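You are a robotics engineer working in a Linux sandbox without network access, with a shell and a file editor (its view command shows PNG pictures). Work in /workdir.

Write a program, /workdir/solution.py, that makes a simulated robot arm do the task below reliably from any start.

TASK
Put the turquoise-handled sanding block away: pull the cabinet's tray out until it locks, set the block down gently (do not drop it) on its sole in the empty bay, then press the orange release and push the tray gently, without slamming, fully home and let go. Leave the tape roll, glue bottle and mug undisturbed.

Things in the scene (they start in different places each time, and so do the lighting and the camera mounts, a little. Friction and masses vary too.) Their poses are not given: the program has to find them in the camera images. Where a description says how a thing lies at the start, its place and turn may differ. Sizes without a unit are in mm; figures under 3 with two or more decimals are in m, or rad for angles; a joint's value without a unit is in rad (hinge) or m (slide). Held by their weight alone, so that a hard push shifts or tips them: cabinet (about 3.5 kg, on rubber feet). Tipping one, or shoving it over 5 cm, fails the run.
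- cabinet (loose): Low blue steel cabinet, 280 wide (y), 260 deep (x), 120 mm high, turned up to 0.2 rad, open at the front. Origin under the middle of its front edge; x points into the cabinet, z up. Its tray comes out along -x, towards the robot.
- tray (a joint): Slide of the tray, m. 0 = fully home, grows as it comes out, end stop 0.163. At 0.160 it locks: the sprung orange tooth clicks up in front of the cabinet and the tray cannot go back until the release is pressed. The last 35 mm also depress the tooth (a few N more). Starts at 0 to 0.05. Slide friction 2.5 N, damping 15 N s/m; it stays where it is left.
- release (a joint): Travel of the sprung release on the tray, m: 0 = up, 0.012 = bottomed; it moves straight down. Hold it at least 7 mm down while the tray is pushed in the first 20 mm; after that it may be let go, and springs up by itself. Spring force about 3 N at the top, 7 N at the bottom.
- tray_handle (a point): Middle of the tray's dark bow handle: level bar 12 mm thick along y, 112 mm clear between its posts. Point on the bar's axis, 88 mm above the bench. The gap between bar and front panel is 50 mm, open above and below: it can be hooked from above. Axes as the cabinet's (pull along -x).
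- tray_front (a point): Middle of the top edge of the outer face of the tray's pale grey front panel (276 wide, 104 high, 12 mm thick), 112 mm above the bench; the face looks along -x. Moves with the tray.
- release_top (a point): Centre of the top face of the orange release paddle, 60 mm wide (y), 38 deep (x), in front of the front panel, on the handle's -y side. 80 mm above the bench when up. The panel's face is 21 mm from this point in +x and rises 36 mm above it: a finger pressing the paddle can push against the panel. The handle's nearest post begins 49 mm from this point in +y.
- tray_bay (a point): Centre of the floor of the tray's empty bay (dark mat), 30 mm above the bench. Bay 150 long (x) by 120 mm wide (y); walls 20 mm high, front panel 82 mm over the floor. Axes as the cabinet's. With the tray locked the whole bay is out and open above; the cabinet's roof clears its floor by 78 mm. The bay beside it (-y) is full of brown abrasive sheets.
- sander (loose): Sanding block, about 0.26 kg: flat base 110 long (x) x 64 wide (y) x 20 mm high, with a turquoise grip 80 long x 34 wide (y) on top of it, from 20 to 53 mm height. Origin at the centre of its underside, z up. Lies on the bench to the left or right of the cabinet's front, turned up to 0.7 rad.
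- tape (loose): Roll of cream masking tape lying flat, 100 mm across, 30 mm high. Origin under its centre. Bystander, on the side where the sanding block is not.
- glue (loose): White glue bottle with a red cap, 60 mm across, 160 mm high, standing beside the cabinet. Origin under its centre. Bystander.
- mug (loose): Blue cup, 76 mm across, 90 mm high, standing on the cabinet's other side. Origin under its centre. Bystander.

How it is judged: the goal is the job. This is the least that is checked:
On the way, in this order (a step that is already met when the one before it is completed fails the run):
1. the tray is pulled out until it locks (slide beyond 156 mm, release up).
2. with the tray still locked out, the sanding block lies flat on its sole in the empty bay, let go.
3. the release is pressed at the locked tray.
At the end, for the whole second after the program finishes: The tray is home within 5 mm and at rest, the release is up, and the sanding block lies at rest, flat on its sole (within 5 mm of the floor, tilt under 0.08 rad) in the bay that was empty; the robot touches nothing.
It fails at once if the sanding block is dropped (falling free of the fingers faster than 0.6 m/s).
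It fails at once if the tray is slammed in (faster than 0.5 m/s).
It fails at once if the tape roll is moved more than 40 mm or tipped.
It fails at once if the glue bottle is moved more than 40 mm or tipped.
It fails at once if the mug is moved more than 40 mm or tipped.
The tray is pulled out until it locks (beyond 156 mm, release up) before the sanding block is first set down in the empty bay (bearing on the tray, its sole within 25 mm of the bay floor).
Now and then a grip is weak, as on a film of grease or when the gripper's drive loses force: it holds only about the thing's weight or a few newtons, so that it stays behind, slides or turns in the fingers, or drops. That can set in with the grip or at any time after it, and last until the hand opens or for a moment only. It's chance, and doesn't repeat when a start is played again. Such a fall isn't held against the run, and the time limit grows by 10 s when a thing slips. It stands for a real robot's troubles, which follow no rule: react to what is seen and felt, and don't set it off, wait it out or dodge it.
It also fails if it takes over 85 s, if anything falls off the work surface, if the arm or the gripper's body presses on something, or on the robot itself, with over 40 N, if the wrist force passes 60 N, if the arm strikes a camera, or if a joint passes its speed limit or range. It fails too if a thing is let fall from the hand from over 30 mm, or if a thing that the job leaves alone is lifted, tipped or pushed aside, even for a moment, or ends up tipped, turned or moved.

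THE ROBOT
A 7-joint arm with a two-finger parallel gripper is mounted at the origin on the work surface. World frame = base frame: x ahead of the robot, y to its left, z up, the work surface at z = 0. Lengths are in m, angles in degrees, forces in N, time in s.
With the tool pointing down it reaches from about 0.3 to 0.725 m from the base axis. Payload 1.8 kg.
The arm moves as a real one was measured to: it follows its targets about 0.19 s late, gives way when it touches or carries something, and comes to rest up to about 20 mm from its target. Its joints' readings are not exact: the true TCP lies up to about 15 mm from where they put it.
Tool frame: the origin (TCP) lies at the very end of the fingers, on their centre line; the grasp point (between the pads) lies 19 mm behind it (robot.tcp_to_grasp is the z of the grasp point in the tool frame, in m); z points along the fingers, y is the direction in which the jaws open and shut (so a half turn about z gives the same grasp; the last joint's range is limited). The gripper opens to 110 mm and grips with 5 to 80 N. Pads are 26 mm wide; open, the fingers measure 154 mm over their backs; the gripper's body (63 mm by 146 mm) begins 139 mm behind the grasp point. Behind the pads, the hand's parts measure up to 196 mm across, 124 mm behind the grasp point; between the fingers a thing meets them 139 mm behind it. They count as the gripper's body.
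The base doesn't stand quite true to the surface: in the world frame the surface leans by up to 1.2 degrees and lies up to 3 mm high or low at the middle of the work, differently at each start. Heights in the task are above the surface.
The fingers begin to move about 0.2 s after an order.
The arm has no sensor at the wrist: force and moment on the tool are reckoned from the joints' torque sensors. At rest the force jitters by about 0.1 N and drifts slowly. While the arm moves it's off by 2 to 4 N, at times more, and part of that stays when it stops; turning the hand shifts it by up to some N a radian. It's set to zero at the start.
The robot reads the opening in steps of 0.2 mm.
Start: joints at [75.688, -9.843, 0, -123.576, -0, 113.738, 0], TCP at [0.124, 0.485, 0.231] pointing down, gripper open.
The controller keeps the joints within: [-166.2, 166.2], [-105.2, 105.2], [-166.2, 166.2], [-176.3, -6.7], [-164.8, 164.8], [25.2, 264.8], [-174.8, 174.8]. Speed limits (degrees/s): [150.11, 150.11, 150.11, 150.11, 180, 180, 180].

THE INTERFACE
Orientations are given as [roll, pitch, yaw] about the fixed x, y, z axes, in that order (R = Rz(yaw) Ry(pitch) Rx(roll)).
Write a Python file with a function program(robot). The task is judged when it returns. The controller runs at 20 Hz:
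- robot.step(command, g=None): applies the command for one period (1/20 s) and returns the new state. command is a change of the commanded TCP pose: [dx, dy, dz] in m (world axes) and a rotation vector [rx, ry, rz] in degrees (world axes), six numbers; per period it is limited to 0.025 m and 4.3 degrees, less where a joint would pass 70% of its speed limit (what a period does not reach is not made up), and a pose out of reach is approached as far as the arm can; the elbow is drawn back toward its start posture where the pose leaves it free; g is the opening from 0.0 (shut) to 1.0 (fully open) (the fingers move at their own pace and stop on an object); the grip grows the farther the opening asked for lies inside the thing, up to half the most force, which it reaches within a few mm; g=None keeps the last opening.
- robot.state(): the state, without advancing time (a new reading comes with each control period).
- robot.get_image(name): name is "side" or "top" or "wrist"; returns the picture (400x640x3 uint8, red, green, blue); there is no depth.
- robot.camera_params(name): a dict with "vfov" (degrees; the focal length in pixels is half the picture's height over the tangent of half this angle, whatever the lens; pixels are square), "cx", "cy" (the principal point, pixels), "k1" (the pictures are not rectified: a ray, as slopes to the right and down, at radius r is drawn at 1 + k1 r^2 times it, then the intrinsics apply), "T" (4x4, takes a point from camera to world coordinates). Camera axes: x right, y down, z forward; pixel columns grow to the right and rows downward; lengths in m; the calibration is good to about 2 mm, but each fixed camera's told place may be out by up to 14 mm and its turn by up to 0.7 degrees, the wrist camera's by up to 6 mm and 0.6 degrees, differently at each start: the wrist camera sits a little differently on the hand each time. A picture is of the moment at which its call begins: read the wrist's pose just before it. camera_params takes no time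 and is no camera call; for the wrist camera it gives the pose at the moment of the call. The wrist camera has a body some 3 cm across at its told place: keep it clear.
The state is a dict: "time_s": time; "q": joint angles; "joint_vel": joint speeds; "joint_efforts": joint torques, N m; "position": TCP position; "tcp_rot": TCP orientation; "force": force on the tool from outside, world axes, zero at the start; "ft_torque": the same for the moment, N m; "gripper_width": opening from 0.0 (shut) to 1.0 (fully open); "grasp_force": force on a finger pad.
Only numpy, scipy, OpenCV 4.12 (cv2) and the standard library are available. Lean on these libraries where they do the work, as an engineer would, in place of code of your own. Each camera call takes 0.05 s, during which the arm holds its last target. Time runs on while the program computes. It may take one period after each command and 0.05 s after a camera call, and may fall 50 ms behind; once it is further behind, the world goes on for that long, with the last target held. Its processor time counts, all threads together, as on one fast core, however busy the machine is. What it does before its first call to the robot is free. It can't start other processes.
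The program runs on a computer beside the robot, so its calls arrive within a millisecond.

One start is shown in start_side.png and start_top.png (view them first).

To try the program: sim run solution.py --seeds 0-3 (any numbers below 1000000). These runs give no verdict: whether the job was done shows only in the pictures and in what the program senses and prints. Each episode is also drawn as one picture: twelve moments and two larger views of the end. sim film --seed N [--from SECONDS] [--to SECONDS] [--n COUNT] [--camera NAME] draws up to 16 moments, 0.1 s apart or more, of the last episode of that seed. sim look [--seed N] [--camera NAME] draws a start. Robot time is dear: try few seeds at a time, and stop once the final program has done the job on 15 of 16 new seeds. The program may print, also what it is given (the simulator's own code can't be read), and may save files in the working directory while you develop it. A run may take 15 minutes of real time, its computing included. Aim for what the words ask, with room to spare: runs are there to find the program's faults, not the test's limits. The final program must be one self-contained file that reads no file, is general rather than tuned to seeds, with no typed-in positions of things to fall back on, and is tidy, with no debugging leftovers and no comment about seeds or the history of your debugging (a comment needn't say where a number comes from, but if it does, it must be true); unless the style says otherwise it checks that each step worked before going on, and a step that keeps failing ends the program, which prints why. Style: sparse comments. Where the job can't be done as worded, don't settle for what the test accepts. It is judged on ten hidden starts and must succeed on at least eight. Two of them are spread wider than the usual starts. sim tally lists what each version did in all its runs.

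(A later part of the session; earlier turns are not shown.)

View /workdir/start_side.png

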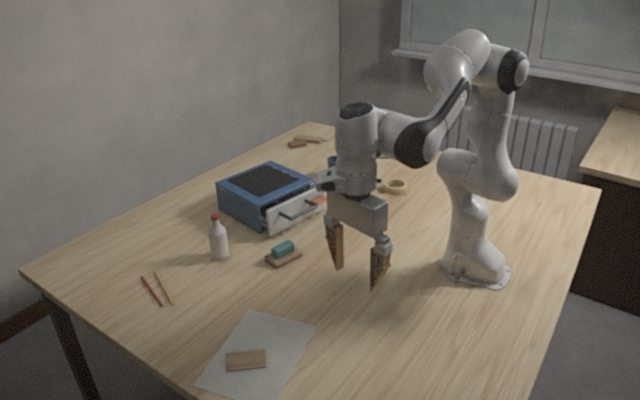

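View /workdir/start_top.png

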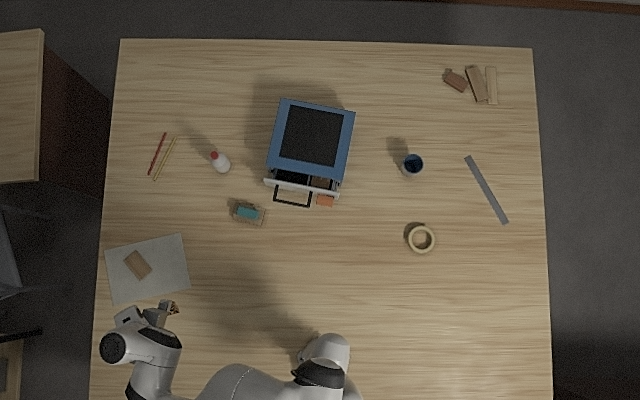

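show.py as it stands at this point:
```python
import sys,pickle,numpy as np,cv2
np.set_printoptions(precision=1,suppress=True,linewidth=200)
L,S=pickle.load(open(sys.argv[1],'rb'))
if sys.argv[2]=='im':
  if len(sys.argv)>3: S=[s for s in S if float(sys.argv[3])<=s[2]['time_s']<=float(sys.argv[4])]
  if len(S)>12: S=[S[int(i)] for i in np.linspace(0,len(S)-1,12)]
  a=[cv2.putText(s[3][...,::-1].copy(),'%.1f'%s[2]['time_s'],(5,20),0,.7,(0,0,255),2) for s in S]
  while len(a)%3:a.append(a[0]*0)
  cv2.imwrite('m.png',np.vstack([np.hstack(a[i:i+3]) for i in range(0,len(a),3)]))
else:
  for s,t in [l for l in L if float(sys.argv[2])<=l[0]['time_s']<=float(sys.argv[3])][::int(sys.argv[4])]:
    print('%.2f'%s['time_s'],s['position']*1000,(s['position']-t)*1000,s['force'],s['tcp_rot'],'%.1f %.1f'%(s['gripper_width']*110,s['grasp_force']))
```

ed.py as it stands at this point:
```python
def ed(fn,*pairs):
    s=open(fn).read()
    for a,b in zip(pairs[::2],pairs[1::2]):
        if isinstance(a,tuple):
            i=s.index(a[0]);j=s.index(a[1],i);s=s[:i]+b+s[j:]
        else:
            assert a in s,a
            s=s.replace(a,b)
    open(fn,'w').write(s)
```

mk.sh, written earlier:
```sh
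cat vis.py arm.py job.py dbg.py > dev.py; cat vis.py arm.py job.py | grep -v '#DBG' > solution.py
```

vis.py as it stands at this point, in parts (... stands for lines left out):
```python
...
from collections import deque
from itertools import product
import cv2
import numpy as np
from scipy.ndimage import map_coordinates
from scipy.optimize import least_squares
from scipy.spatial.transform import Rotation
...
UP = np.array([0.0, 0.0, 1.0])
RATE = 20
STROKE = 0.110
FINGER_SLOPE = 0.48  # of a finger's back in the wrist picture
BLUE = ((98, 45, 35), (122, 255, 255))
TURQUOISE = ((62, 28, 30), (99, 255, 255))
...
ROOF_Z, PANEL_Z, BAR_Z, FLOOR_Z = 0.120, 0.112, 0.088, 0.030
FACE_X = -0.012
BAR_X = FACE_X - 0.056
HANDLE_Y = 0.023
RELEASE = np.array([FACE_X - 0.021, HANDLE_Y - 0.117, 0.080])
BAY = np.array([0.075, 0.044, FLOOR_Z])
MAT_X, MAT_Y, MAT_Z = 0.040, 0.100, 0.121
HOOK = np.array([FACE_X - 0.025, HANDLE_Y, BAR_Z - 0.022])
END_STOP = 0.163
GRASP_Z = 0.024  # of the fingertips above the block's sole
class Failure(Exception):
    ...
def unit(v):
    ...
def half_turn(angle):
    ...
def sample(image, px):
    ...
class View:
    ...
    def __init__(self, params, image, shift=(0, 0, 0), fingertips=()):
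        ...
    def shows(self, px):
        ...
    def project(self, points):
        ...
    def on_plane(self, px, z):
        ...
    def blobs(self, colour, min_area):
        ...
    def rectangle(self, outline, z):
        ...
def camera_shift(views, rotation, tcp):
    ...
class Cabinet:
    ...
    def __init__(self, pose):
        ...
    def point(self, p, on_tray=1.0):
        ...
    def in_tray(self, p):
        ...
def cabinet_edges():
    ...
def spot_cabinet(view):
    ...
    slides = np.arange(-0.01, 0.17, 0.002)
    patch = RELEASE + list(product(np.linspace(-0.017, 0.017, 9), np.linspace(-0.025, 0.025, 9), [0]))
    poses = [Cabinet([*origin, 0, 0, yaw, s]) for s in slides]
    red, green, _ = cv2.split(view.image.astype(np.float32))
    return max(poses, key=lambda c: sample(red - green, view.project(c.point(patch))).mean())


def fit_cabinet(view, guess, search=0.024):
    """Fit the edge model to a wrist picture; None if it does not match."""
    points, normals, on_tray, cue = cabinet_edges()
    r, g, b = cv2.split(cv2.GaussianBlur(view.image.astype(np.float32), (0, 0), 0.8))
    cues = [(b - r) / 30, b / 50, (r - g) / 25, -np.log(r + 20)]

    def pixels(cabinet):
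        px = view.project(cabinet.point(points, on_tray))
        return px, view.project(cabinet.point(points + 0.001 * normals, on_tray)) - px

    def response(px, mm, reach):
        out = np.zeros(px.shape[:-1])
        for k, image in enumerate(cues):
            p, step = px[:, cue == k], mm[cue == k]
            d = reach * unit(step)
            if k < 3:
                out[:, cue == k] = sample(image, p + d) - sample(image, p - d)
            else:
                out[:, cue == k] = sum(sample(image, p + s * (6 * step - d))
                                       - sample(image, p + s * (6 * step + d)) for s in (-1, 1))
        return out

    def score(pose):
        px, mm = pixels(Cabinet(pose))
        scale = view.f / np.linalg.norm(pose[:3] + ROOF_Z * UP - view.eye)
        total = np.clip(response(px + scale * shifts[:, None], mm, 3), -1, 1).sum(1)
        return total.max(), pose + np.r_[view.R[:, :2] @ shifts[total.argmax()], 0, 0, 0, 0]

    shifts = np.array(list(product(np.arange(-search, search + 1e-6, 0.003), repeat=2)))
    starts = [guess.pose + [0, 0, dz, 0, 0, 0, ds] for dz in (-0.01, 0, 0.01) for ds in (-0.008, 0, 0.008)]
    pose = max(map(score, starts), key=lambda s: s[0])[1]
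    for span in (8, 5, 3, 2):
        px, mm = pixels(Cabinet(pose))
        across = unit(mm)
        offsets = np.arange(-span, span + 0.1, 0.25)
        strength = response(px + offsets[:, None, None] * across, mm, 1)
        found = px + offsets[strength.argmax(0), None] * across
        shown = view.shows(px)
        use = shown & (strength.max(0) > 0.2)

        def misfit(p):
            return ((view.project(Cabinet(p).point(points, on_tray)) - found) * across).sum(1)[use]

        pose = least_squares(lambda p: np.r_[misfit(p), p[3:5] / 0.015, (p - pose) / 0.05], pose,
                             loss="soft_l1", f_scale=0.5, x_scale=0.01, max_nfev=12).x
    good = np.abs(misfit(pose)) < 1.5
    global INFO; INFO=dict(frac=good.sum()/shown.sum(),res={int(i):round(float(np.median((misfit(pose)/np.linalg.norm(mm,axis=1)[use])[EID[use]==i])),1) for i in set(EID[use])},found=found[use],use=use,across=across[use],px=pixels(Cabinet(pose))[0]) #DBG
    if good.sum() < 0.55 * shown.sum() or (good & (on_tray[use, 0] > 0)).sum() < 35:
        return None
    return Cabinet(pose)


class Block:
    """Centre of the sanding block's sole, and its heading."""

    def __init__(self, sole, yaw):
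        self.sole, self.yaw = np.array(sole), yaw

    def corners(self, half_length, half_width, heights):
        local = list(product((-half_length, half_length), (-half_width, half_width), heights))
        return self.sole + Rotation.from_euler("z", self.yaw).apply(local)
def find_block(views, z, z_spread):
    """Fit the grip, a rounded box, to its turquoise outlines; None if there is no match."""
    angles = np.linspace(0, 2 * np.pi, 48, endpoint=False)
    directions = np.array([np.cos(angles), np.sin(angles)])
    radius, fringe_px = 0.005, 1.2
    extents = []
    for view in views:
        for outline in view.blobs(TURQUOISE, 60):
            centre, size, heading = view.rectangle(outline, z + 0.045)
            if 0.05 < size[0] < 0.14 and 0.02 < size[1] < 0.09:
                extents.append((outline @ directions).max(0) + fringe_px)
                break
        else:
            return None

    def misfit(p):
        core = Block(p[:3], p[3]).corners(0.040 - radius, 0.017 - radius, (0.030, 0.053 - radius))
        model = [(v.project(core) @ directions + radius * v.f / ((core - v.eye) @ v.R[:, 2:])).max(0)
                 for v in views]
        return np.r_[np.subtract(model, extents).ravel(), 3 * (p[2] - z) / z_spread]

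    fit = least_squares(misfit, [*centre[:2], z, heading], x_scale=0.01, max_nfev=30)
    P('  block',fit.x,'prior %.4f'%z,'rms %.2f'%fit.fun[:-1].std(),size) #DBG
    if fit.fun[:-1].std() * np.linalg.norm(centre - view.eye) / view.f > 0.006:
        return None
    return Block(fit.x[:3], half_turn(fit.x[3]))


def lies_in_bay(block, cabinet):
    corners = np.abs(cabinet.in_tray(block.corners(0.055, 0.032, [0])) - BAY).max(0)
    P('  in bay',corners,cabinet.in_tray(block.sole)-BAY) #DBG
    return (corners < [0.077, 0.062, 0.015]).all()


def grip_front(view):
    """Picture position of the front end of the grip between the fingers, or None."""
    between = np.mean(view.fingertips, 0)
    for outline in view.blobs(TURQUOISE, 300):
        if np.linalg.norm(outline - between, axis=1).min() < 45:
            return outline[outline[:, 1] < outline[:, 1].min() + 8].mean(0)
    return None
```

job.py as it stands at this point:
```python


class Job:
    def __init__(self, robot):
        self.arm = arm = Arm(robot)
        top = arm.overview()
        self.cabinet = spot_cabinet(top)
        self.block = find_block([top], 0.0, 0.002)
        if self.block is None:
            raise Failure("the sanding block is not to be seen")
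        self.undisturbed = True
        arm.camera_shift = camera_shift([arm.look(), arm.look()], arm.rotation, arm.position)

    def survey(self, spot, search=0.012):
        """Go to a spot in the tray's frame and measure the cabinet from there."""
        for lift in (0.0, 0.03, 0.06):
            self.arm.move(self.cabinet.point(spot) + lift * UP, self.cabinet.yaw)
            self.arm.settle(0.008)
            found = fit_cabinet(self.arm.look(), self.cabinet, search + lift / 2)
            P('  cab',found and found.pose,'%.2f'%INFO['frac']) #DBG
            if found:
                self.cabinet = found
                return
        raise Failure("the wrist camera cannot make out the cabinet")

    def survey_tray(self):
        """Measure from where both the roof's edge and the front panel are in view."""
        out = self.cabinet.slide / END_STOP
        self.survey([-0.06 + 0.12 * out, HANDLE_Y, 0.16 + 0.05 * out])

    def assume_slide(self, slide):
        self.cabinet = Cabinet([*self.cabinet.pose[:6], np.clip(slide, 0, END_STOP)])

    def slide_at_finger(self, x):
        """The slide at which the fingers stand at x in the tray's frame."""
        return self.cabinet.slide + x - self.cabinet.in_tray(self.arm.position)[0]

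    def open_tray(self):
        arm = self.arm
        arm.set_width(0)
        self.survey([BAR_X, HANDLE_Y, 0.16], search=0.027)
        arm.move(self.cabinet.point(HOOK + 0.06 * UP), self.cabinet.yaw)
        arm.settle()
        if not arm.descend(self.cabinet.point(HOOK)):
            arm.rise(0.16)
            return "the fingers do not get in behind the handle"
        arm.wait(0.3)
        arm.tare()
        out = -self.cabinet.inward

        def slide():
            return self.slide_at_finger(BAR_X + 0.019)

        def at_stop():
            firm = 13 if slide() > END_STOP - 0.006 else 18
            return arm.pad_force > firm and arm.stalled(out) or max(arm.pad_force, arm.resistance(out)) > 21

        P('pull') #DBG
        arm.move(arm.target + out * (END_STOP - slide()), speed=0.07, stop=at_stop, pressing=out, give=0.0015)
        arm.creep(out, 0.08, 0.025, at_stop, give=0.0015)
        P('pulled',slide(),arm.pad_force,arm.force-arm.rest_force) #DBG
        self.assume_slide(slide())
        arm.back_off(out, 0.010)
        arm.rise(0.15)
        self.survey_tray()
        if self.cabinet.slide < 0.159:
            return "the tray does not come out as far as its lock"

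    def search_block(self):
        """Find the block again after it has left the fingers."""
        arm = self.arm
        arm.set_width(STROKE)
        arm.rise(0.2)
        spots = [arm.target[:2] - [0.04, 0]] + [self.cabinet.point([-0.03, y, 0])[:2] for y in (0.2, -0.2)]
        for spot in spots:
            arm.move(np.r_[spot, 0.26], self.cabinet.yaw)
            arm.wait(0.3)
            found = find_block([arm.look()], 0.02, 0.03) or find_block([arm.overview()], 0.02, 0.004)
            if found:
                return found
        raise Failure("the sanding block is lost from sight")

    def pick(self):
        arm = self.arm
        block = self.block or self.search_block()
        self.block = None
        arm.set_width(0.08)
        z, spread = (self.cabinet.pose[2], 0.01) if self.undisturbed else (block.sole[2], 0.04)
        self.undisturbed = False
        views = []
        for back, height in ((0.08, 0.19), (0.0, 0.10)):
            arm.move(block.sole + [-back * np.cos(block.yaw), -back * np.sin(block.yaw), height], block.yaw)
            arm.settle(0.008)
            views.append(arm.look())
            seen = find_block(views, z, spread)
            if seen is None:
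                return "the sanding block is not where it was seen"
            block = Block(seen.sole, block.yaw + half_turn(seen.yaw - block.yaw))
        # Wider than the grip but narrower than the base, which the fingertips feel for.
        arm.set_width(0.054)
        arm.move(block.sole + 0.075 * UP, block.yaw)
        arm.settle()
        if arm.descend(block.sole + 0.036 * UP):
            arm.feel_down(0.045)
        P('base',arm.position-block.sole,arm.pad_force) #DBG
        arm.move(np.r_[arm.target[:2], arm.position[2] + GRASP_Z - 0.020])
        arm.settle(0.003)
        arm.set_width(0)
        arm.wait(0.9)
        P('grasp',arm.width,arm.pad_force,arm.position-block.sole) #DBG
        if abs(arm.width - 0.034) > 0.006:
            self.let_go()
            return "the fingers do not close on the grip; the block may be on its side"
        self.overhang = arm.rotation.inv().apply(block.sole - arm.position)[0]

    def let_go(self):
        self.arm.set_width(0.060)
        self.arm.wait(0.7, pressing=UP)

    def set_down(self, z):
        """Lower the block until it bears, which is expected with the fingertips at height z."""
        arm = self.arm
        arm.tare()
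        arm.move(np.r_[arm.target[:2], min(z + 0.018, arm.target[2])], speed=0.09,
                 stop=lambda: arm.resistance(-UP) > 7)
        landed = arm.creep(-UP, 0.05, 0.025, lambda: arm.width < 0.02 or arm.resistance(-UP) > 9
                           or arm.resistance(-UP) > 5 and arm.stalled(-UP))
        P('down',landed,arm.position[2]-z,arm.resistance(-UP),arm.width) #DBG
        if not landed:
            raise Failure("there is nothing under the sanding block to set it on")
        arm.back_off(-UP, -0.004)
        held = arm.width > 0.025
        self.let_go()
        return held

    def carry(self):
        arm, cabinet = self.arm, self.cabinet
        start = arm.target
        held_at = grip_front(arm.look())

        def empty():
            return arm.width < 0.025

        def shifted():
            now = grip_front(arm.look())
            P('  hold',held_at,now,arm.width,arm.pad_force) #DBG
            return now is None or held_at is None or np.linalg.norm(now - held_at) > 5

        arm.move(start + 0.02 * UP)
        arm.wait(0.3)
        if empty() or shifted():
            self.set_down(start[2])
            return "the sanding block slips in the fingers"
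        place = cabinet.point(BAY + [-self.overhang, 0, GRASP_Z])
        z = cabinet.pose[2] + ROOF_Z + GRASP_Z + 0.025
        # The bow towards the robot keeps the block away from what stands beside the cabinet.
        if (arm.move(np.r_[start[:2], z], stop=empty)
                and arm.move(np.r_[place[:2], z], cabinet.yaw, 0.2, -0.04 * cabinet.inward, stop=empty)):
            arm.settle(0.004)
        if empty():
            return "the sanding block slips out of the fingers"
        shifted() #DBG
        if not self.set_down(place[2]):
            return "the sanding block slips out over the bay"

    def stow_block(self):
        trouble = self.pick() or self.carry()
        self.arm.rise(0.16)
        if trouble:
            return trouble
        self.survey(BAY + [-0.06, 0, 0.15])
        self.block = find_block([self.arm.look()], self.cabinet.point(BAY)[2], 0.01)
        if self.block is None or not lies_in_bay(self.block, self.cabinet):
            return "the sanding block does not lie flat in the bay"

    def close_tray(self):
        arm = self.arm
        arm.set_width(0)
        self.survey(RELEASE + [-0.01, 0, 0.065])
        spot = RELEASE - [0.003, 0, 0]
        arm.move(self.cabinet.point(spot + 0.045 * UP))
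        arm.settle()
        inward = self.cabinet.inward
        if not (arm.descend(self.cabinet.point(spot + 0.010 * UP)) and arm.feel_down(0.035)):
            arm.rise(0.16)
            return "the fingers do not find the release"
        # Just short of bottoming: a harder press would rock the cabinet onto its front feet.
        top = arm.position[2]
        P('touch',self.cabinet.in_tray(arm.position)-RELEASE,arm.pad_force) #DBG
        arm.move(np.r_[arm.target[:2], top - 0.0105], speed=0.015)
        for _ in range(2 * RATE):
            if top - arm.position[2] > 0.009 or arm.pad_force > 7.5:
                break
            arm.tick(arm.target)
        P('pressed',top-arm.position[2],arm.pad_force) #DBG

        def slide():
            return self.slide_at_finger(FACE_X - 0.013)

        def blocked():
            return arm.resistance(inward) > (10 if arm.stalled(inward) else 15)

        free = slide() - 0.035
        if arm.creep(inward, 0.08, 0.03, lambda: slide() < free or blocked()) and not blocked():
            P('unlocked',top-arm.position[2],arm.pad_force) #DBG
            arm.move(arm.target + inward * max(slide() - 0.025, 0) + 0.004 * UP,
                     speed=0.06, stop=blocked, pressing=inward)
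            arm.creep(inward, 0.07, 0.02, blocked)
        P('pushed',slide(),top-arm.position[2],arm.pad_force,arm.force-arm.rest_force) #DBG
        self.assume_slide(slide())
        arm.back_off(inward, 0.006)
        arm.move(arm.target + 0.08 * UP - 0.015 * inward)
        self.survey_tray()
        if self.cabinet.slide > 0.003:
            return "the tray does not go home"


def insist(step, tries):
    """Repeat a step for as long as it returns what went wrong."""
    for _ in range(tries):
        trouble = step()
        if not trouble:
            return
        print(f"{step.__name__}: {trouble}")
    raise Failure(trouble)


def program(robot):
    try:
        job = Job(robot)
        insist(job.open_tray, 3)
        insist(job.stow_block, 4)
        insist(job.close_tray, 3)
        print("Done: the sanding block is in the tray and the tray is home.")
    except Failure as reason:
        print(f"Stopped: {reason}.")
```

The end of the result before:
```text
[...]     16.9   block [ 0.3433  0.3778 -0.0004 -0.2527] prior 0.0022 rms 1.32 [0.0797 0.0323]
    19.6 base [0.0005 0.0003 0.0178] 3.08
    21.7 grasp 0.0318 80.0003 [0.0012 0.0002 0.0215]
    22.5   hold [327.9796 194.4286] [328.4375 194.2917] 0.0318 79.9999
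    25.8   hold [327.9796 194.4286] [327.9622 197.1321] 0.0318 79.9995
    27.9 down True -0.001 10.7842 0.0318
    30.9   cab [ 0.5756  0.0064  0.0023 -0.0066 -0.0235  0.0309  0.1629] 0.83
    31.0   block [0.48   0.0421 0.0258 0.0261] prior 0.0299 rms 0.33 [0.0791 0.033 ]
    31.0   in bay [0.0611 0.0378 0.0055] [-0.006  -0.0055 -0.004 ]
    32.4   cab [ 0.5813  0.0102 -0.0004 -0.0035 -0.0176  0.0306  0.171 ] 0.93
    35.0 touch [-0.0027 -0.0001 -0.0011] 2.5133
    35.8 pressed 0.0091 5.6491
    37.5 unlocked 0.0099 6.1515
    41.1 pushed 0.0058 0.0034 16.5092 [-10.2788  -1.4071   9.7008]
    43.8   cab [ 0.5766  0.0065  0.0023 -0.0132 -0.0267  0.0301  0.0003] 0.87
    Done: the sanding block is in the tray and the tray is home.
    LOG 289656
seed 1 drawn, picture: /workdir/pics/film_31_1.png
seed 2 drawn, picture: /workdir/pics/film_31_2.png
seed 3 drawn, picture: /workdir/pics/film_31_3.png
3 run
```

```bash
cd /workdir; python3 show.py d/r_289656.pkl 26 29.5 3; echo; python3 show.py d/r_289656.pkl 34.5 43 4; echo;  python3 show.py d/r_320239.pkl 19.3 23.5 3
```

View /workdir/pics/film_31_1.png

```text
26.00 [486.1  44.1 171.6] [ 0.5 -1.1 12.6] [-0.  -1.4 -5.8] [178.8   0.    1.9] 31.8 40.0
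26.15 [486.6  42.6 167.2] [ 1.  -2.6 23.8] [ 1.3 -0.1 -2.8] [178.8   0.1   1.9] 31.8 40.0
26.30 [487.6  43.7 153.7] [ 2.  -1.5 29.3] [-1.  -2.2 -3. ] [179.    0.    1.8] 31.8 40.0
26.45 [486.7  44.9 132.8] [ 1.1 -0.3 27.6] [-0.6 -0.1 -3.6] [179.2   0.1   1.8] 31.8 40.0
26.60 [485.2  44.5 111.5] [-0.3 -0.7 23.4] [ 0.4 -2.5 -2.3] [179.3   0.3   1.8] 31.8 40.0
26.75 [485.2  43.8  94.2] [-0.4 -1.4 18.3] [-0.3 -2.5 -4.4] [179.4   0.4   1.8] 31.8 40.0
26.90 [485.8  44.   81.1] [ 0.3 -1.2  9.8] [ 0.7 -3.3 -2.9] [179.5   0.4   1.7] 31.8 40.0
27.05 [486.   44.5  72.8] [ 0.4 -0.7  5.3] [ 0.1 -2.2 -3.1] [179.6   0.4   1.7] 31.8 40.0
27.20 [486.1  45.   68.9] [ 0.6 -0.2  5.1] [ 0.3 -3.7 -4. ] [179.6   0.3   1.7] 31.8 40.0
27.35 [486.3  45.2  66.3] [0.7 0.  6.3] [-1.  -4.  -3.4] [179.7   0.2   1.6] 31.8 40.0
27.50 [485.9  45.   63.1] [ 0.3 -0.2  6.9] [-1.7 -2.2 -3.9] [179.8   0.1   1.6] 31.8 40.0
27.65 [485.4  45.   59.4] [-0.2 -0.2  6.9] [ 0.1 -3.9 -4.6] [179.9   0.1   1.6] 31.8 40.0
27.80 [485.3  45.3  55.6] [-0.3  0.1  6.9] [-1.1 -3.7 -4.1] [179.9   0.1   1.6] 31.8 40.0
27.95 [485.6  45.7  52.3] [0.  0.5 7.3] [-2.4 -5.4  6.4] [180.    0.1   1.6] 31.8 40.0
28.10 [485.6  45.6  52.3] [-0.   0.4  5.1] [-3.3 -4.3  6.6] [-180.     0.1    1.6] 31.8 40.0
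28.25 [485.6  45.6  52.3] [0.  0.4 4. ] [-2.7 -4.6  5.1] [-180.     0.1    1.6] 31.8 40.0
28.40 [485.6  45.6  52.4] [0.1 0.4 4.1] [-2.7 -4.3  4.9] [-180.     0.1    1.6] 31.8 40.0
28.55 [485.7  45.6  52.4] [0.1 0.4 4.1] [-2.7 -4.1  5. ] [-180.     0.1    1.6] 31.8 40.0
28.70 [486.4  45.6  52.5] [0.8 0.4 4.2] [-0.2 -2.4 -0.7] [-179.9   -0.1    1.6] 53.1 0.0
28.85 [487.4  45.   52.8] [ 1.8 -0.2  4.4] [-0.3 -2.1 -1.7] [-179.9   -0.2    1.5] 59.8 0.0
29.00 [487.3  44.9  52.7] [ 1.7 -0.3  4.4] [ 0.2 -2.1 -1.5] [-179.9   -0.2    1.5] 60.0 0.0
29.15 [486.7  45.4  52.3] [1.1 0.2 2.9] [-0.3 -0.8 -2. ] [-179.9   -0.1    1.5] 60.0 0.0
29.30 [486.4  45.8  52.1] [  0.8   0.6 -11.8] [-0.7 -1.5 -1.8] [-179.9   -0.1    1.6] 60.0 0.0
29.45 [487.8  45.8  54.7] [  2.2   0.6 -34.8] [ 1.1 -1.  -3.5] [-179.8   -0.4    1.5] 60.0 0.0

34.50 [375.5 -90.1  80.6] [-0.2 -0.2  0.3] [ 0.2 -1.2 -2.3] [179.7   0.4   1.8] 0.4 0.0
34.70 [376.7 -90.1  79.1] [ 1.  -0.3  1.8] [ 0.7 -1.9 -1.6] [179.8   0.3   1.8] 0.4 0.0
34.90 [376.5 -90.1  76.7] [ 0.8 -0.3  2.4] [ 0.9 -2.6 -1.5] [179.8   0.2   1.8] 0.4 0.0
35.10 [376.2 -90.1  74.9] [ 0.5 -0.2  2.8] [-1.7 -2.8  1.1] [179.9   0.1   1.8] 0.4 1.5
35.30 [376.3 -90.   74.2] [ 0.6 -0.1  6. ] [-2.5 -2.9  2.4] [179.9   0.    1.8] 0.4 1.7
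35.50 [376.4 -89.9  70.3] [ 0.7 -0.   5.4] [-2.3 -3.1  4.1] [179.9  -0.2   1.8] 0.4 2.2
35.70 [376.4 -89.7  66.7] [0.7 0.1 2. ] [-0.2 -3.2  6.4] [179.9  -0.3   1.8] 0.4 2.7
35.90 [376.4 -89.7  65.8] [-2.2  0.   1. ] [ 0.5 -2.5  5.9] [180.   -0.2   1.8] 0.4 2.9
36.10 [376.6 -89.6  65. ] [-8.1 -0.1  0.2] [-0.7 -2.9  5.6] [179.9  -0.2   1.8] 0.4 3.0
36.30 [377.1 -89.6  63.5] [-13.6  -0.2  -1.5] [-4.3 -2.7  5.7] [179.9  -0.1   1.8] 0.4 3.2
36.50 [381.6 -89.5  64. ] [-15.1  -0.3  -1. ] [-4.6 -2.1  4.2] [179.9  -0.2   1.8] 0.4 3.1
36.70 [388.  -89.4  65. ] [-14.6  -0.4  -0.2] [-4.2 -1.6  3.7] [179.9  -0.3   1.9] 0.4 3.0
36.90 [394.1 -89.2  64.9] [-14.6  -0.4  -0.4] [-5.4 -3.2  4.8] [179.9  -0.3   1.9] 0.4 3.1
37.10 [400.4 -89.1  64.8] [-14.3  -0.5  -0.5] [-2.3 -1.5  4.1] [179.9  -0.3   2. ] 0.4 3.1
37.30 [407.  -89.   65.1] [-13.7  -0.5  -0.4] [-3.8 -2.   5.4] [179.9  -0.4   2.1] 0.4 3.1
37.50 [413.6 -88.8  65.3] [-11.8  -0.5  -0.3] [-2.8 -0.9  3.9] [179.9  -0.5   2.2] 0.4 3.1
37.70 [419.2 -88.7  65.2] [-10.9  -0.5  -0.6] [-4.9 -3.3  2.6] [179.9  -0.5   2.2] 0.4 3.1
37.90 [424.8 -88.6  65.5] [-15.3  -0.7  -0.9] [-6.4 -0.3  3.6] [179.9  -0.6   2.3] 0.4 3.1
38.10 [433.1 -88.4  66.6] [-20.9  -0.9  -0.4] [-4.6 -1.8  3.3] [179.9  -0.5   2.5] 0.4 2.9
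38.30 [445.1 -88.3  67.5] [-25.3  -1.3  -0.3] [-4.1 -2.9  4. ] [179.9  -0.4   2.6] 0.4 2.9
38.50 [460. -88.  68.] [-27.9  -1.6  -0.8] [-6.  -3.5  4.4] [179.9  -0.2   2.6] 0.4 2.9
38.70 [476.7 -87.8  68.8] [-28.6  -1.9  -0.8] [-4.3 -1.8  3.3] [179.9  -0.1   2.4] 0.4 2.8
38.90 [493.7 -87.4  69.7] [-27.4  -2.1  -0.8] [-5.7 -1.7  2.1] [179.9   0.    2.2] 0.4 2.7
39.10 [509.8 -87.1  70.2] [-24.4  -2.1  -0.9] [-4.6 -3.2  4.5] [179.9   0.    2.1] 0.4 2.7
39.30 [523.5 -86.8  70.7] [-19.5  -2.1  -0.9] [-3.7 -2.8  5.3] [179.9  -0.    2. ] 0.4 2.7
39.50 [533.7 -86.6  71.1] [-12.5  -2.   -0.6] [-4.3 -2.   2.8] [179.9  -0.1   1.9] 0.4 2.7
39.70 [539.4 -86.4  71.2] [-10.8  -1.9  -0.5] [-4.1 -4.3  4.9] [179.9  -0.2   1.8] 0.4 2.7
39.90 [540.5 -86.2  71.1] [-13.7  -1.9  -0.8] [-6.8 -4.8  5.1] [180.    0.2   1.8] 0.4 2.7
40.10 [543.4 -85.2  71.4] [-14.8  -0.9  -0.5] [-5.3 -4.2  2.8] [180.    0.2   1.7] 0.4 2.7
40.30 [547.3 -84.   71.7] [-15.    0.2  -0.3] [-6.3 -3.   2.4] [-180.     0.2    1.8] 0.4 2.6
40.50 [550.6 -83.5  71.5] [-15.6   0.5  -0.5] [-5.1 -4.9  3.1] [-180.     0.3    1.8] 0.4 2.7
40.70 [552.3 -83.3  71.6] [-18.    0.5  -0.5] [-8.9 -3.8  4.1] [-179.9    0.5    1.8] 0.4 4.7
40.90 [552.1 -83.3  71.7] [-22.1   0.5  -0.5] [-11.2  -4.1   4.6] [-179.9    0.9    1.8] 0.4 6.7
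41.10 [552.  -83.4  71.8] [-26.2   0.3  -0.5] [-12.   -4.    5.6] [-179.8    1.2    1.8] 0.4 8.3
41.30 [552.  -83.4  71.9] [-12.8   0.6  -0.2] [-12.2  -3.9   5.1] [-179.8    1.3    1.8] 0.4 8.8
41.50 [551.6 -83.4  71.6] [ 4.4  1.2 -0.1] [-6.6 -3.   5.3] [-179.8    1.2    1.8] 0.4 6.0
41.70 [551.7 -83.3  71.1] [ 5.7  1.3 -0.6] [-3.3 -2.8  4.1] [-180.     0.2    1.8] 0.4 2.7
41.90 [551.7 -83.2  71.8] [ 7.2  1.5 -8.2] [-1.9 -2.8  4.8] [180.   -0.3   1.7] 0.4 2.6
42.10 [551.6 -83.3  78.3] [ 12.3   1.5 -29.3] [ 0.5 -3.1 -2.2] [179.9  -0.9   1.6] 0.4 1.6
42.30 [544.8 -84.   96.4] [ 11.2   1.  -41. ] [ 3.9 -0.3 -4.6] [180.   -0.7   1.5] 0.4 0.0
42.50 [535.5 -84.  128.6] [  4.5   1.1 -22.9] [ 0.8 -2.3 -3.2] [180.   -0.6   1.3] 0.4 0.0
42.70 [530.9 -83.3 150.1] [  1.8 -12.9  -2.4] [-1.2 -2.4 -2. ] [179.9  -1.    1.3] 0.4 0.0
42.90 [529.9 -74.1 152.3] [  5.  -37.8  -2.8] [-0.7 -6.2 -3.2] [179.9  -0.8   1.7] 0.4 0.0

19.31 [ 422.3 -381.8   63.8] [ 0.4  1.  23.1] [1.7 0.4 0.9] [179.8  -0.3  58.3] 53.9 0.0
19.46 [ 421.2 -380.8   52.2] [-0.7  1.9 20.7] [ 0.3 -0.8  2.4] [179.8  -0.2  58.3] 53.9 0.0
19.61 [ 420.4 -381.1   37.3] [-1.5  1.6  8.7] [-0.7  1.4  1.3] [180.   -0.2  58.3] 53.9 0.0
19.76 [ 420.3 -381.2   27.3] [-1.7  1.5  1. ] [-1.2 -0.  -0.6] [-179.8   -0.2   58.3] 53.9 0.0
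19.91 [ 420.5 -381.1   24.4] [-1.4  1.7 -0.8] [-1.3 -0.5  2.6] [-179.8   -0.2   58.3] 53.9 1.4
20.06 [ 420.5 -381.1   24.4] [-1.4  1.6 -3.8] [-2.3 -0.2  2.5] [-179.8   -0.2   58.3] 53.9 1.3
20.21 [ 420.7 -381.2   24.5] [-1.3  1.5 -4.2] [-2.5  0.   1.9] [-179.8   -0.3   58.2] 53.9 1.2
20.36 [ 420.8 -381.3   24.6] [-1.1  1.4 -4. ] [-3.2  0.7  0.2] [-179.9   -0.3   58.2] 53.9 1.3
20.51 [ 421.  -381.5   24.8] [-0.9  1.2 -3.8] [-2.5  0.2 -0.8] [-179.9   -0.3   58.2] 53.9 1.1
20.66 [ 422.5 -382.4   25.9] [ 0.6  0.3 -2.7] [-0.7 -2.1 -0. ] [179.9  -0.3  58.1] 53.9 0.0
20.81 [ 426.1 -384.5   28.7] [ 4.2 -1.7  0.1] [-1.2 -0.9  0.5] [179.5  -0.3  58.1] 53.9 0.0
20.96 [ 426.2 -384.6   29. ] [ 4.2 -1.9  0.3] [0.1 1.5 2. ] [179.5  -0.3  58.1] 32.0 39.9
21.11 [ 426.2 -384.6   29.1] [ 4.3 -1.9  0.5] [-0.9  0.6 -0.2] [179.5  -0.4  58.1] 32.0 39.9
21.26 [ 426.1 -384.6   29.1] [ 4.2 -1.9  0.4] [ 0.2  0.8 -0.2] [179.5  -0.4  58.1] 33.0 13.1
21.41 [ 426.1 -384.6   29.1] [ 4.2 -1.9  0.4] [0.6 0.5 0.2] [179.5  -0.4  58.1] 33.0 13.0
21.56 [ 426.  -384.5   29.1] [ 4.  -1.8  0.4] [1.7 0.2 0.5] [179.5  -0.5  58. ] 33.0 13.0
21.76 [ 425.4 -384.3   29.3] [ 3.5 -1.6 -5.7] [ 2.  -0.3 -0.3] [179.5  -0.5  58. ] 33.0 13.0
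21.91 [ 424.5 -384.3   30.4] [  2.6  -1.6 -15.2] [ 0.2  0.1 -2. ] [179.5  -0.5  57.9] 33.0 13.0
22.06 [ 424.3 -384.3   35.7] [  2.4  -1.6 -13. ] [ 1.2  0.5 -2.8] [179.3  -0.5  57.9] 32.8 13.0
22.21 [ 424.5 -383.7   44.9] [ 2.6 -1.  -3.7] [-0.1 -1.1 -2.7] [179.1  -0.5  57.9] 32.2 13.0
22.41 [ 424.5 -383.2   53.4] [ 2.6 -0.4  3.7] [ 0.4  0.4 -1.2] [178.9  -0.6  58. ] 30.7 13.0
22.56 [ 424.2 -382.9   53.6] [  2.2  -0.2 -10.1] [ 1.3 -0.5 -0.3] [178.9  -0.6  58. ] 30.7 13.0
22.71 [ 422.7 -382.    56. ] [  0.8   0.8 -32.8] [ 2.3  0.8 -4.2] [179.2  -0.5  58.1] 30.3 13.0
22.86 [ 422.6 -381.6   75.1] [  0.7   1.2 -27.4] [ 0.7  1.9 -0.3] [179.3  -0.5  58.3] 2.9 0.0
23.01 [ 420.  -379.2  100.2] [ -2.    3.5 -18.6] [-1.5  2.1 -0.1] [179.6  -0.6  58.3] 0.4 0.0
23.16 [ 418.6 -378.5  118.5] [ -3.3   4.2 -21.2] [-0.7  0.2 -1.2] [179.7  -0.5  58.3] 0.4 0.0
23.31 [ 419.1 -378.9  132.5] [ -2.8   3.8 -23.6] [-0.  -0.4 -1.4] [179.8  -0.5  58.4] 0.4 0.0
23.46 [ 420.1 -379.5  147.3] [ -1.8   3.2 -13.6] [-0.6  1.  -0.9] [180.   -0.5  58.4] 0.4 0.0
```

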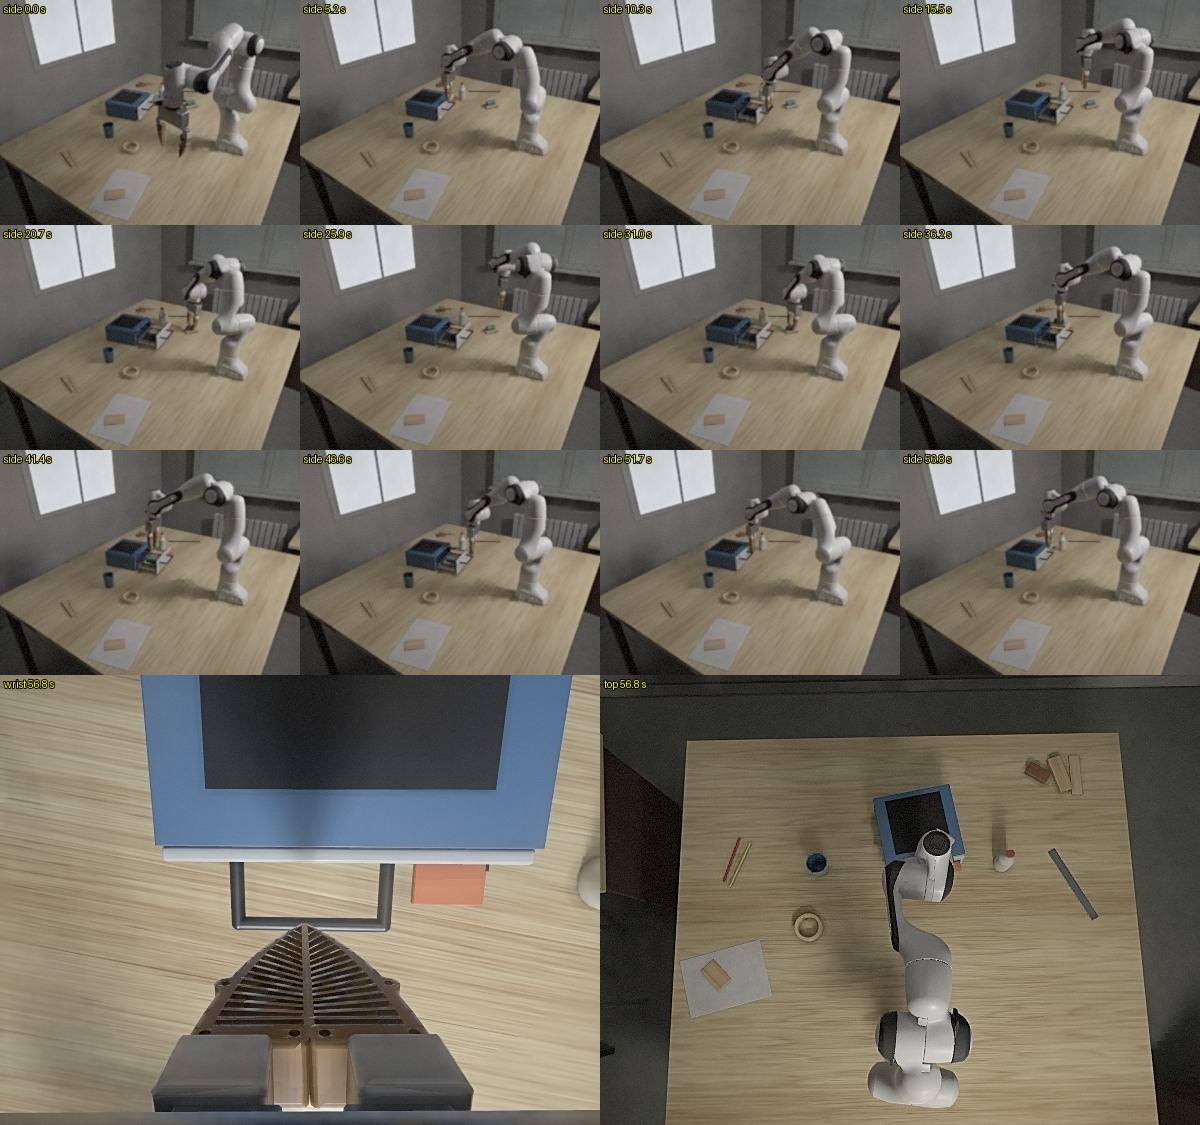

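```bash
cd /workdir; python3 - <<'E'
from ed import ed
ed('vis.py',("def grip_front","    return None\n@@") if 0 else '''def grip_front(view):
    """Picture position of the front end of the grip between the fingers, or None."""''','''def grip_ends(view):
    """Picture rows of the two ends of the grip between the fingers; zeros if it is not there."""''',
"""            return outline[outline[:, 1] < outline[:, 1].min() + 8].mean(0)
    return None""","""            return np.array([outline[:, 1].min(), outline[:, 1].max()])
    return np.zeros(2)""",
("    if good.sum() < 0.55","\n\nclass Block"),'''    tray_hits = (good & (on_tray[use, 0] > 0)).sum()
    if good.sum() < 0.55 * shown.sum() or tray_hits < 28:
        return None
    if good.sum() - tray_hits < 15:
        if needs_roof:
            return None
        pose[:3] -= (pose[6] - guess.slide) * Cabinet(pose).inward
        pose[6] = guess.slide
    return Cabinet(pose)
''',"def fit_cabinet(view, guess, search=0.024):","def fit_cabinet(view, guess, search, needs_roof):")
ed('job.py',"search=0.012):","search=0.012, needs_roof=True):","search + lift / 2)","search + lift / 3, needs_roof)",
"0.16 + 0.05 * out","0.16 + 0.08 * out","< 0.159:","< 0.1605:",
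"self.survey(RELEASE + [-0.01, 0, 0.065])","self.survey(RELEASE + [-0.01, 0, 0.065], needs_roof=False)",
"self.survey(BAY + [-0.06, 0, 0.15])","self.survey(BAY + [-0.06, 0, 0.15], needs_roof=False)",
"""        self.overhang =""","""        self.block = block
        self.overhang =""",
("    def set_down","    def stow_block"),'''    def empty_handed(self):
        return self.arm.width < 0.025

    def set_down(self, z):
        """Lower the block until it bears, about when the fingertips are at z; False if it fell."""
        arm = self.arm

        def bears():
            return self.empty_handed() or arm.resistance(-UP) > (5 if arm.stalled(-UP) else 8)

        arm.tare()
        arm.move(np.r_[arm.target[:2], min(z + 0.016, arm.target[2])], speed=0.09, stop=bears)
        if not arm.creep(-UP, arm.target[2] - z + 0.035, 0.02, bears):
            raise Failure("there is nothing under the sanding block to set it on")
        P('down',arm.position[2]-z,arm.resistance(-UP),arm.width) #DBG
        arm.back_off(-UP, -0.003)
        held = not self.empty_handed()
        self.let_go()
        return held

    def carry(self):
        arm, cabinet = self.arm, self.cabinet
        start, width, ends = arm.target, arm.width, grip_ends(arm.look())

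        def loose():
            return arm.pad_force < 50 or abs(arm.width - width) > 0.001

        def lift(z):
            if not arm.move(np.r_[start[:2], z], stop=loose):
                return False
            arm.wait(0.15)
            P('  hold',ends,grip_ends(arm.look()),arm.width,arm.pad_force) #DBG
            return np.abs(grip_ends(arm.look()) - ends).max() < 8 and not loose()

        place = cabinet.point(BAY + [-self.overhang, 0, GRASP_Z])
        height = cabinet.pose[2] + ROOF_Z + GRASP_Z + 0.025
        if lift(start[2] + 0.02) and lift(height):
            # The bow towards the robot keeps the block away from what stands beside the cabinet.
            arm.move(np.r_[place[:2], height], cabinet.yaw, 0.2, -0.04 * cabinet.inward, self.empty_handed)
            arm.settle(0.004)
        elif not self.empty_handed():
            if not self.set_down(start[2]):
                self.block = None
            return "the grip on the sanding block does not hold"
        if self.empty_handed() or not self.set_down(place[2]):
            self.block = None
            return "the sanding block slips out of the fingers"

''',
("        arm.move(np.r_[arm.target[:2], top - 0.0105]","        P('pressed'"),'''        arm.move(np.r_[arm.target[:2], top - 0.0105], speed=0.015, stop=lambda: arm.pad_force > 7.5)
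        for _ in range(2 * RATE):
            if arm.pad_force > 7.5:
                arm.move(np.r_[arm.target[:2], arm.position[2] + 0.001])
                break
            if top - arm.position[2] > 0.009:
                break
            arm.tick(arm.target)
''',"        self.undisturbed = True\n","        self.undisturbed = True\n        self.overhang = 0.0\n")
E
sh mk.sh; sim run dev.py --seeds 4-11 > o1.txt; grep -v -e '  block' -e drawn -e printed -e 'pull$' o1.txt
```

```text
seed 4: ran (44.96 s, 0.06 s of it while the program computed)
  peaks (forces smoothed over 0.04 s; joint_speed as a share of its limit): {'wrist_N': 15.25, 'joint_speed': 0.29}
    3.1   cab [ 0.6596 -0.0045  0.0001 -0.0399 -0.0052 -0.167   0.0306] 0.88
    9.9 pulled 0.1612 13.0471 [15.1345 -3.2815 -2.9199]
    12.7   cab [ 0.6584 -0.0077  0.0009 -0.0197 -0.0001 -0.1701  0.1638] 0.93
    19.8 base [-0.0006 -0.0007  0.0236] 3.899
    21.2 grasp 0.032 79.9162 [0.0016 0.0016 0.026 ]
    21.9   hold [188. 299.] [188. 299.] 0.032 79.8762
    23.0   hold [188. 299.] [188. 300.] 0.032 79.8758
    27.7 down 0.0043 8.5235 0.032
    30.7   cab [ 0.6586 -0.0044  0.0016 -0.0221  0.0015 -0.1651  0.1629] 0.87
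    30.8   in bay [0.0584 0.036  0.0049] [-0.0032 -0.0037 -0.0041]
    32.1   cab [ 0.6567 -0.0003 -0.0009 -0.0242  0.0042 -0.1636  0.1629] 0.93
    34.2 touch [-0.0028 -0.0014  0.0044] 2.1156
    35.1 pressed 0.0091 5.6292
    36.7 unlocked 0.0106 5.9959
    41.0 pushed -0.0035 0.0069 19.4147 [-9.8486  1.6032  8.4378]
    43.7   cab [ 0.6587 -0.0051  0.0004 -0.0339  0.0002 -0.1674  0.    ] 0.88
    Done: the sanding block is in the tray and the tray is home.
    LOG 316228
seed 5: ran (46.31 s, 0.06 s of it while the program computed)
  peaks (forces smoothed over 0.04 s; joint_speed as a share of its limit): {'wrist_N': 16.03, 'joint_speed': 0.33}
    3.5   cab [ 0.7008 -0.0607 -0.0007 -0.0149 -0.0103 -0.0967  0.0031] 0.83
    11.0 pulled 0.161 13.443 [12.6742 -1.7393 -5.5701]
    13.8   cab [ 0.6996 -0.0642 -0.0004 -0.0038 -0.0054 -0.0987  0.1636] 0.93
    20.5 base [-0.0004 -0.0002  0.0202] 3.5817
    22.0 grasp 0.0318 79.9487 [0.0018 0.0014 0.0225]
    22.7   hold [186. 299.] [186. 299.] 0.0318 79.9513
    23.8   hold [186. 299.] [186. 299.] 0.0318 79.9513
    28.6 down 0.0011 8.6273 0.0318
    31.6   cab [ 0.6985 -0.0615  0.0003 -0.0003 -0.0069 -0.0972  0.1617] 0.81
    31.7   in bay [0.06   0.0371 0.0029] [-0.005  -0.0049  0.0025]
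    33.0   cab [ 0.6972 -0.0567 -0.0039 -0.0025  0.0026 -0.0922  0.1617] 0.92
    35.4 touch [-0.0021 -0.0014  0.0019] 3.0221
    36.6 pressed 0.009 5.6209
    38.3 unlocked 0.0106 6.1467
    42.3 pushed -0.0045 0.0067 16.7717 [-10.7612  -3.0731   5.955 ]
    45.0   cab [ 0.7004 -0.0608 -0.0007 -0.0105 -0.0066 -0.0966  0.0001] 0.83
    Done: the sanding block is in the tray and the tray is home.
    LOG 308643
seed 6: ran (45.47 s, 0.07 s of it while the program computed)
  peaks (forces smoothed over 0.04 s; joint_speed as a share of its limit): {'wrist_N': 16.54, 'joint_speed': 0.32}
    2.9   cab [ 0.6829  0.0686  0.0069 -0.0485  0.0087 -0.0503  0.0485] 0.76
    9.6 pulled 0.1616 13.2206 [16.5122 -0.1058 -4.1426]
    12.4   cab [ 0.6837  0.0649  0.0083 -0.0141  0.0062 -0.0578  0.1632] 0.92
    18.5 base [0.0004 0.0003 0.0187] 2.3267
    20.5 grasp 0.0322 79.5839 [ 0.0025 -0.0006  0.0226]
    21.1   hold [188. 307.] [189. 307.] 0.0322 79.5537
    22.3   hold [188. 307.] [188. 307.] 0.0322 79.5535
    28.0 down -0.0026 7.3413 0.032
    31.1   cab [ 0.6848  0.0684  0.0087 -0.0104  0.0025 -0.053   0.1626] 0.89
    31.1   in bay [0.0565 0.039  0.0009] [ 0.0013 -0.0067 -0.0004]
    32.5   cab [ 0.682   0.0717  0.0051 -0.0173  0.0139 -0.0501  0.1626] 0.93
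    35.3 touch [-0.0029  0.0001 -0.0043] 3.0605
    36.2 pressed 0.009 5.6775
    37.7 unlocked 0.0111 6.2083
    41.5 pushed -0.0012 0.009 14.0272 [-10.3951  -0.1045   4.6951]
    44.2   cab [ 0.6842  0.0677  0.0073 -0.0205  0.0036 -0.0544 -0.0002] 0.81
    Done: the sanding block is in the tray and the tray is home.
    LOG 355531
seed 7: ran (56.05 s, 0.05 s of it while the program computed)
  peaks (forces smoothed over 0.04 s; joint_speed as a share of its limit): {'wrist_N': 16.35, 'joint_speed': 0.59}
    3.1   cab [ 0.5879 -0.0529  0.0037 -0.0164 -0.0055 -0.1083  0.0148] 0.87
    10.2 pulled 0.1619 13.2443 [14.116  -0.2187 -6.3656]
    13.1   cab [ 0.5866 -0.0565  0.0039 -0.003  -0.0109 -0.1122  0.1636] 0.95
    19.4 base [-0.0016  0.001   0.0283] 2.5575
    20.9 grasp 0.033 29.3639 [ 0.0024 -0.0011  0.0305]
    22.6 down -0.0047 7.4715 0.0332
    stow_block: the grip on the sanding block does not hold
    29.7 base [ 0.0006 -0.0002  0.0281] 2.2526
    31.7 grasp 0.0316 79.9626 [ 0.0018 -0.0012  0.0318]
    32.4   hold [176. 292.] [176. 292.] 0.0316 79.9573
    33.5   hold [176. 292.] [177. 292.] 0.0316 79.9574
    38.3 down -0.0008 8.1782 0.0316
    41.4   cab [ 0.5873 -0.0528  0.0043  0.0001 -0.0084 -0.1076  0.162 ] 0.86
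    41.4   in bay [0.0596 0.0396 0.0047] [ 0.0041 -0.0066 -0.0042]
    42.8   cab [ 0.5848 -0.0485  0.0008 -0.0021 -0.0065 -0.1051  0.162 ] 0.95
    45.4 touch [-0.0028 -0.0016 -0.0009] 2.6287
    46.1 pressed 0.0091 5.5426
    47.8 unlocked 0.0103 6.0204
    52.0 pushed -0.0033 0.0052 15.3697 [-10.4029   0.8289   9.739 ]
    54.8   cab [ 0.5879 -0.0534  0.0037 -0.0115 -0.0121 -0.1073  0.0001] 0.89
    Done: the sanding block is in the tray and the tray is home.
    LOG 273435
seed 8: ran (45.57 s, 0.07 s of it while the program computed)
  peaks (forces smoothed over 0.04 s; joint_speed as a share of its limit): {'wrist_N': 16.61, 'joint_speed': 0.44}
    3.3   cab [ 0.6463 -0.0732  0.0017 -0.037   0.0073  0.1055  0.0431] 0.87
    10.0 pulled 0.1606 13.1923 [12.4008  1.9879 -5.1171]
    12.9   cab [ 0.646  -0.0781  0.0018 -0.0262  0.0027  0.1021  0.1641] 0.95
    19.2 base [ 0.0007 -0.0001  0.0167] 4.1708
    21.4 grasp 0.032 79.8907 [0.0019 0.0004 0.0206]
    22.0   hold [194. 310.] [193. 310.] 0.0318 79.882
    23.2   hold [194. 310.] [193. 310.] 0.0318 79.8817
    27.9 down 0.0016 8.0193 0.0318
    30.9   cab [ 0.6455 -0.0747  0.0018 -0.0228  0.0072  0.1071  0.1634] 0.85
    31.0   in bay [0.0618 0.0405 0.0035] [-0.0064 -0.0078 -0.0023]
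    32.3   cab [ 0.6439 -0.0702 -0.0032 -0.0146  0.0157  0.108   0.1634] 0.95
    35.5 touch [-0.0027 -0.      0.0014] 3.0613
    36.4 pressed 0.009 5.667
    37.9 unlocked 0.0113 6.3015
    41.7 pushed -0.0033 0.0096 12.915 [-10.3488   1.9038   4.9595]
    44.3   cab [ 0.6466 -0.0745  0.0024 -0.0384  0.007   0.1061  0.0002] 0.86
    Done: the sanding block is in the tray and the tray is home.
    LOG 339229
seed 9: ran (45.31 s, 0.06 s of it while the program computed)
  peaks (forces smoothed over 0.04 s; joint_speed as a share of its limit): {'wrist_N': 16.25, 'joint_speed': 0.29}
    3.2   cab [ 0.6242 -0.0597  0.0028 -0.028  -0.0033  0.1068  0.0359] 0.85
    10.1 pulled 0.1625 13.529 [13.8066  2.638  -8.139 ]
    13.0   cab [ 0.6225 -0.0644  0.0032 -0.0237  0.0052  0.1024  0.1635] 0.96
    18.5 base [ 0.0006 -0.0002  0.0207] 2.575
    20.6 grasp 0.0322 79.5119 [ 0.0021 -0.0001  0.0248]
    21.3   hold [193. 304.] [193. 304.] 0.0322 79.442
    22.4   hold [193. 304.] [193. 304.] 0.0322 79.4417
    27.1 down 0.001 8.7408 0.0322
    30.1   cab [ 0.6212 -0.0616  0.0033 -0.0261  0.0068  0.1071  0.1623] 0.82
    30.2   in bay [0.0593 0.0382 0.0017] [-0.004  -0.0056  0.0005]
    31.5   cab [ 0.6192 -0.0573  0.0004 -0.0217  0.0089  0.1081  0.1623] 0.92
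    34.6 touch [-0.0027 -0.0015 -0.0002] 3.0626
    35.7 pressed 0.0091 5.6819
    37.3 unlocked 0.0111 6.1807
    41.4 pushed -0.004 0.0079 12.2192 [-10.0471  -2.8101   5.6805]
    44.0   cab [ 0.6234 -0.0613  0.0029 -0.0332  0.0027  0.1064  0.0003] 0.82
    Done: the sanding block is in the tray and the tray is home.
    LOG 335511
seed 10: ran (44.96 s, 0.06 s of it while the program computed)
  peaks (forces smoothed over 0.04 s; joint_speed as a share of its limit): {'wrist_N': 17.23, 'joint_speed': 0.42}
    3.4   cab [ 0.6405 -0.1221 -0.0024 -0.023   0.0033 -0.1426  0.0258] 0.89
    10.3 pulled 0.1612 13.5049 [14.9263 -3.3173 -8.977 ]
    13.1   cab [ 0.6393 -0.1254 -0.0022 -0.0114  0.0026 -0.1458  0.1643] 0.96
    19.6 base [0.0007 0.0001 0.021 ] 4.8045
    21.7 grasp 0.0318 79.9475 [0.0016 0.0007 0.0248]
    22.4   hold [192. 307.] [192. 307.] 0.0318 79.9491
    23.5   hold [192. 307.] [192. 307.] 0.0318 79.9489
    28.2 down 0.0056 10.4256 0.0318
    31.2   cab [ 0.6396 -0.1219 -0.0018 -0.0048  0.0063 -0.1424  0.1634] 0.86
    31.3   in bay [0.0609 0.0378 0.0028] [-0.0057 -0.0053 -0.0023]
    32.6   cab [ 0.6377 -0.1178 -0.0042 -0.0075  0.0143 -0.1397  0.1634] 0.95
    34.7 touch [-0.0033 -0.0007  0.0043] 3.0027
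    35.6 pressed 0.0091 5.6937
    37.1 unlocked 0.0111 6.2488
    41.0 pushed -0.0035 0.0092 11.3475 [-10.6298   0.4842   8.7643]
    43.7   cab [ 0.6399 -0.1225 -0.002  -0.0167  0.0065 -0.142   0.0001] 0.84
    Done: the sanding block is in the tray and the tray is home.
    LOG 357860
seed 11: ran (45.41 s, 0.06 s of it while the program computed)
  peaks (forces smoothed over 0.04 s; joint_speed as a share of its limit): {'wrist_N': 16.54, 'joint_speed': 0.28}
    3.0   cab [ 0.5877 -0.0214 -0.0029 -0.0428 -0.0207 -0.1933  0.0074] 0.83
    10.0 pulled 0.1632 13.3502 [11.6087 -0.2063 -8.427 ]
    12.8   cab [ 0.5869 -0.0254 -0.0025 -0.0332 -0.0243 -0.1957  0.1642] 0.93
    19.1 base [ 0.     -0.0004  0.0225] 1.5245
    21.5 grasp 0.032 79.7749 [0.0011 0.0003 0.0258]
    22.2   hold [198. 308.] [198. 308.] 0.032 79.7715
    23.3   hold [198. 308.] [199. 308.] 0.032 79.7711
    28.0 down 0.0045 7.0948 0.032
    31.0   cab [ 0.5863 -0.0212 -0.0016 -0.0288 -0.0193 -0.1922  0.1631] 0.85
    31.0   in bay [0.0577 0.0412 0.0071] [-0.0026 -0.0089 -0.0052]
    32.4   cab [ 0.5851 -0.0177 -0.0068 -0.0244 -0.011  -0.1918  0.1631] 0.95
    35.0 touch [-0.0051 -0.0002  0.005 ] 1.8494
    35.9 pressed 0.0091 5.6407
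    37.5 unlocked 0.01 6.0128
    41.5 pushed -0.0022 0.0044 18.6514 [-9.7341  3.4103  7.9616]
    44.1   cab [ 0.5866 -0.0212 -0.0027 -0.0399 -0.0167 -0.1922  0.0001] 0.88
    Done: the sanding block is in the tray and the tray is home.
    LOG 286467
8 run
```

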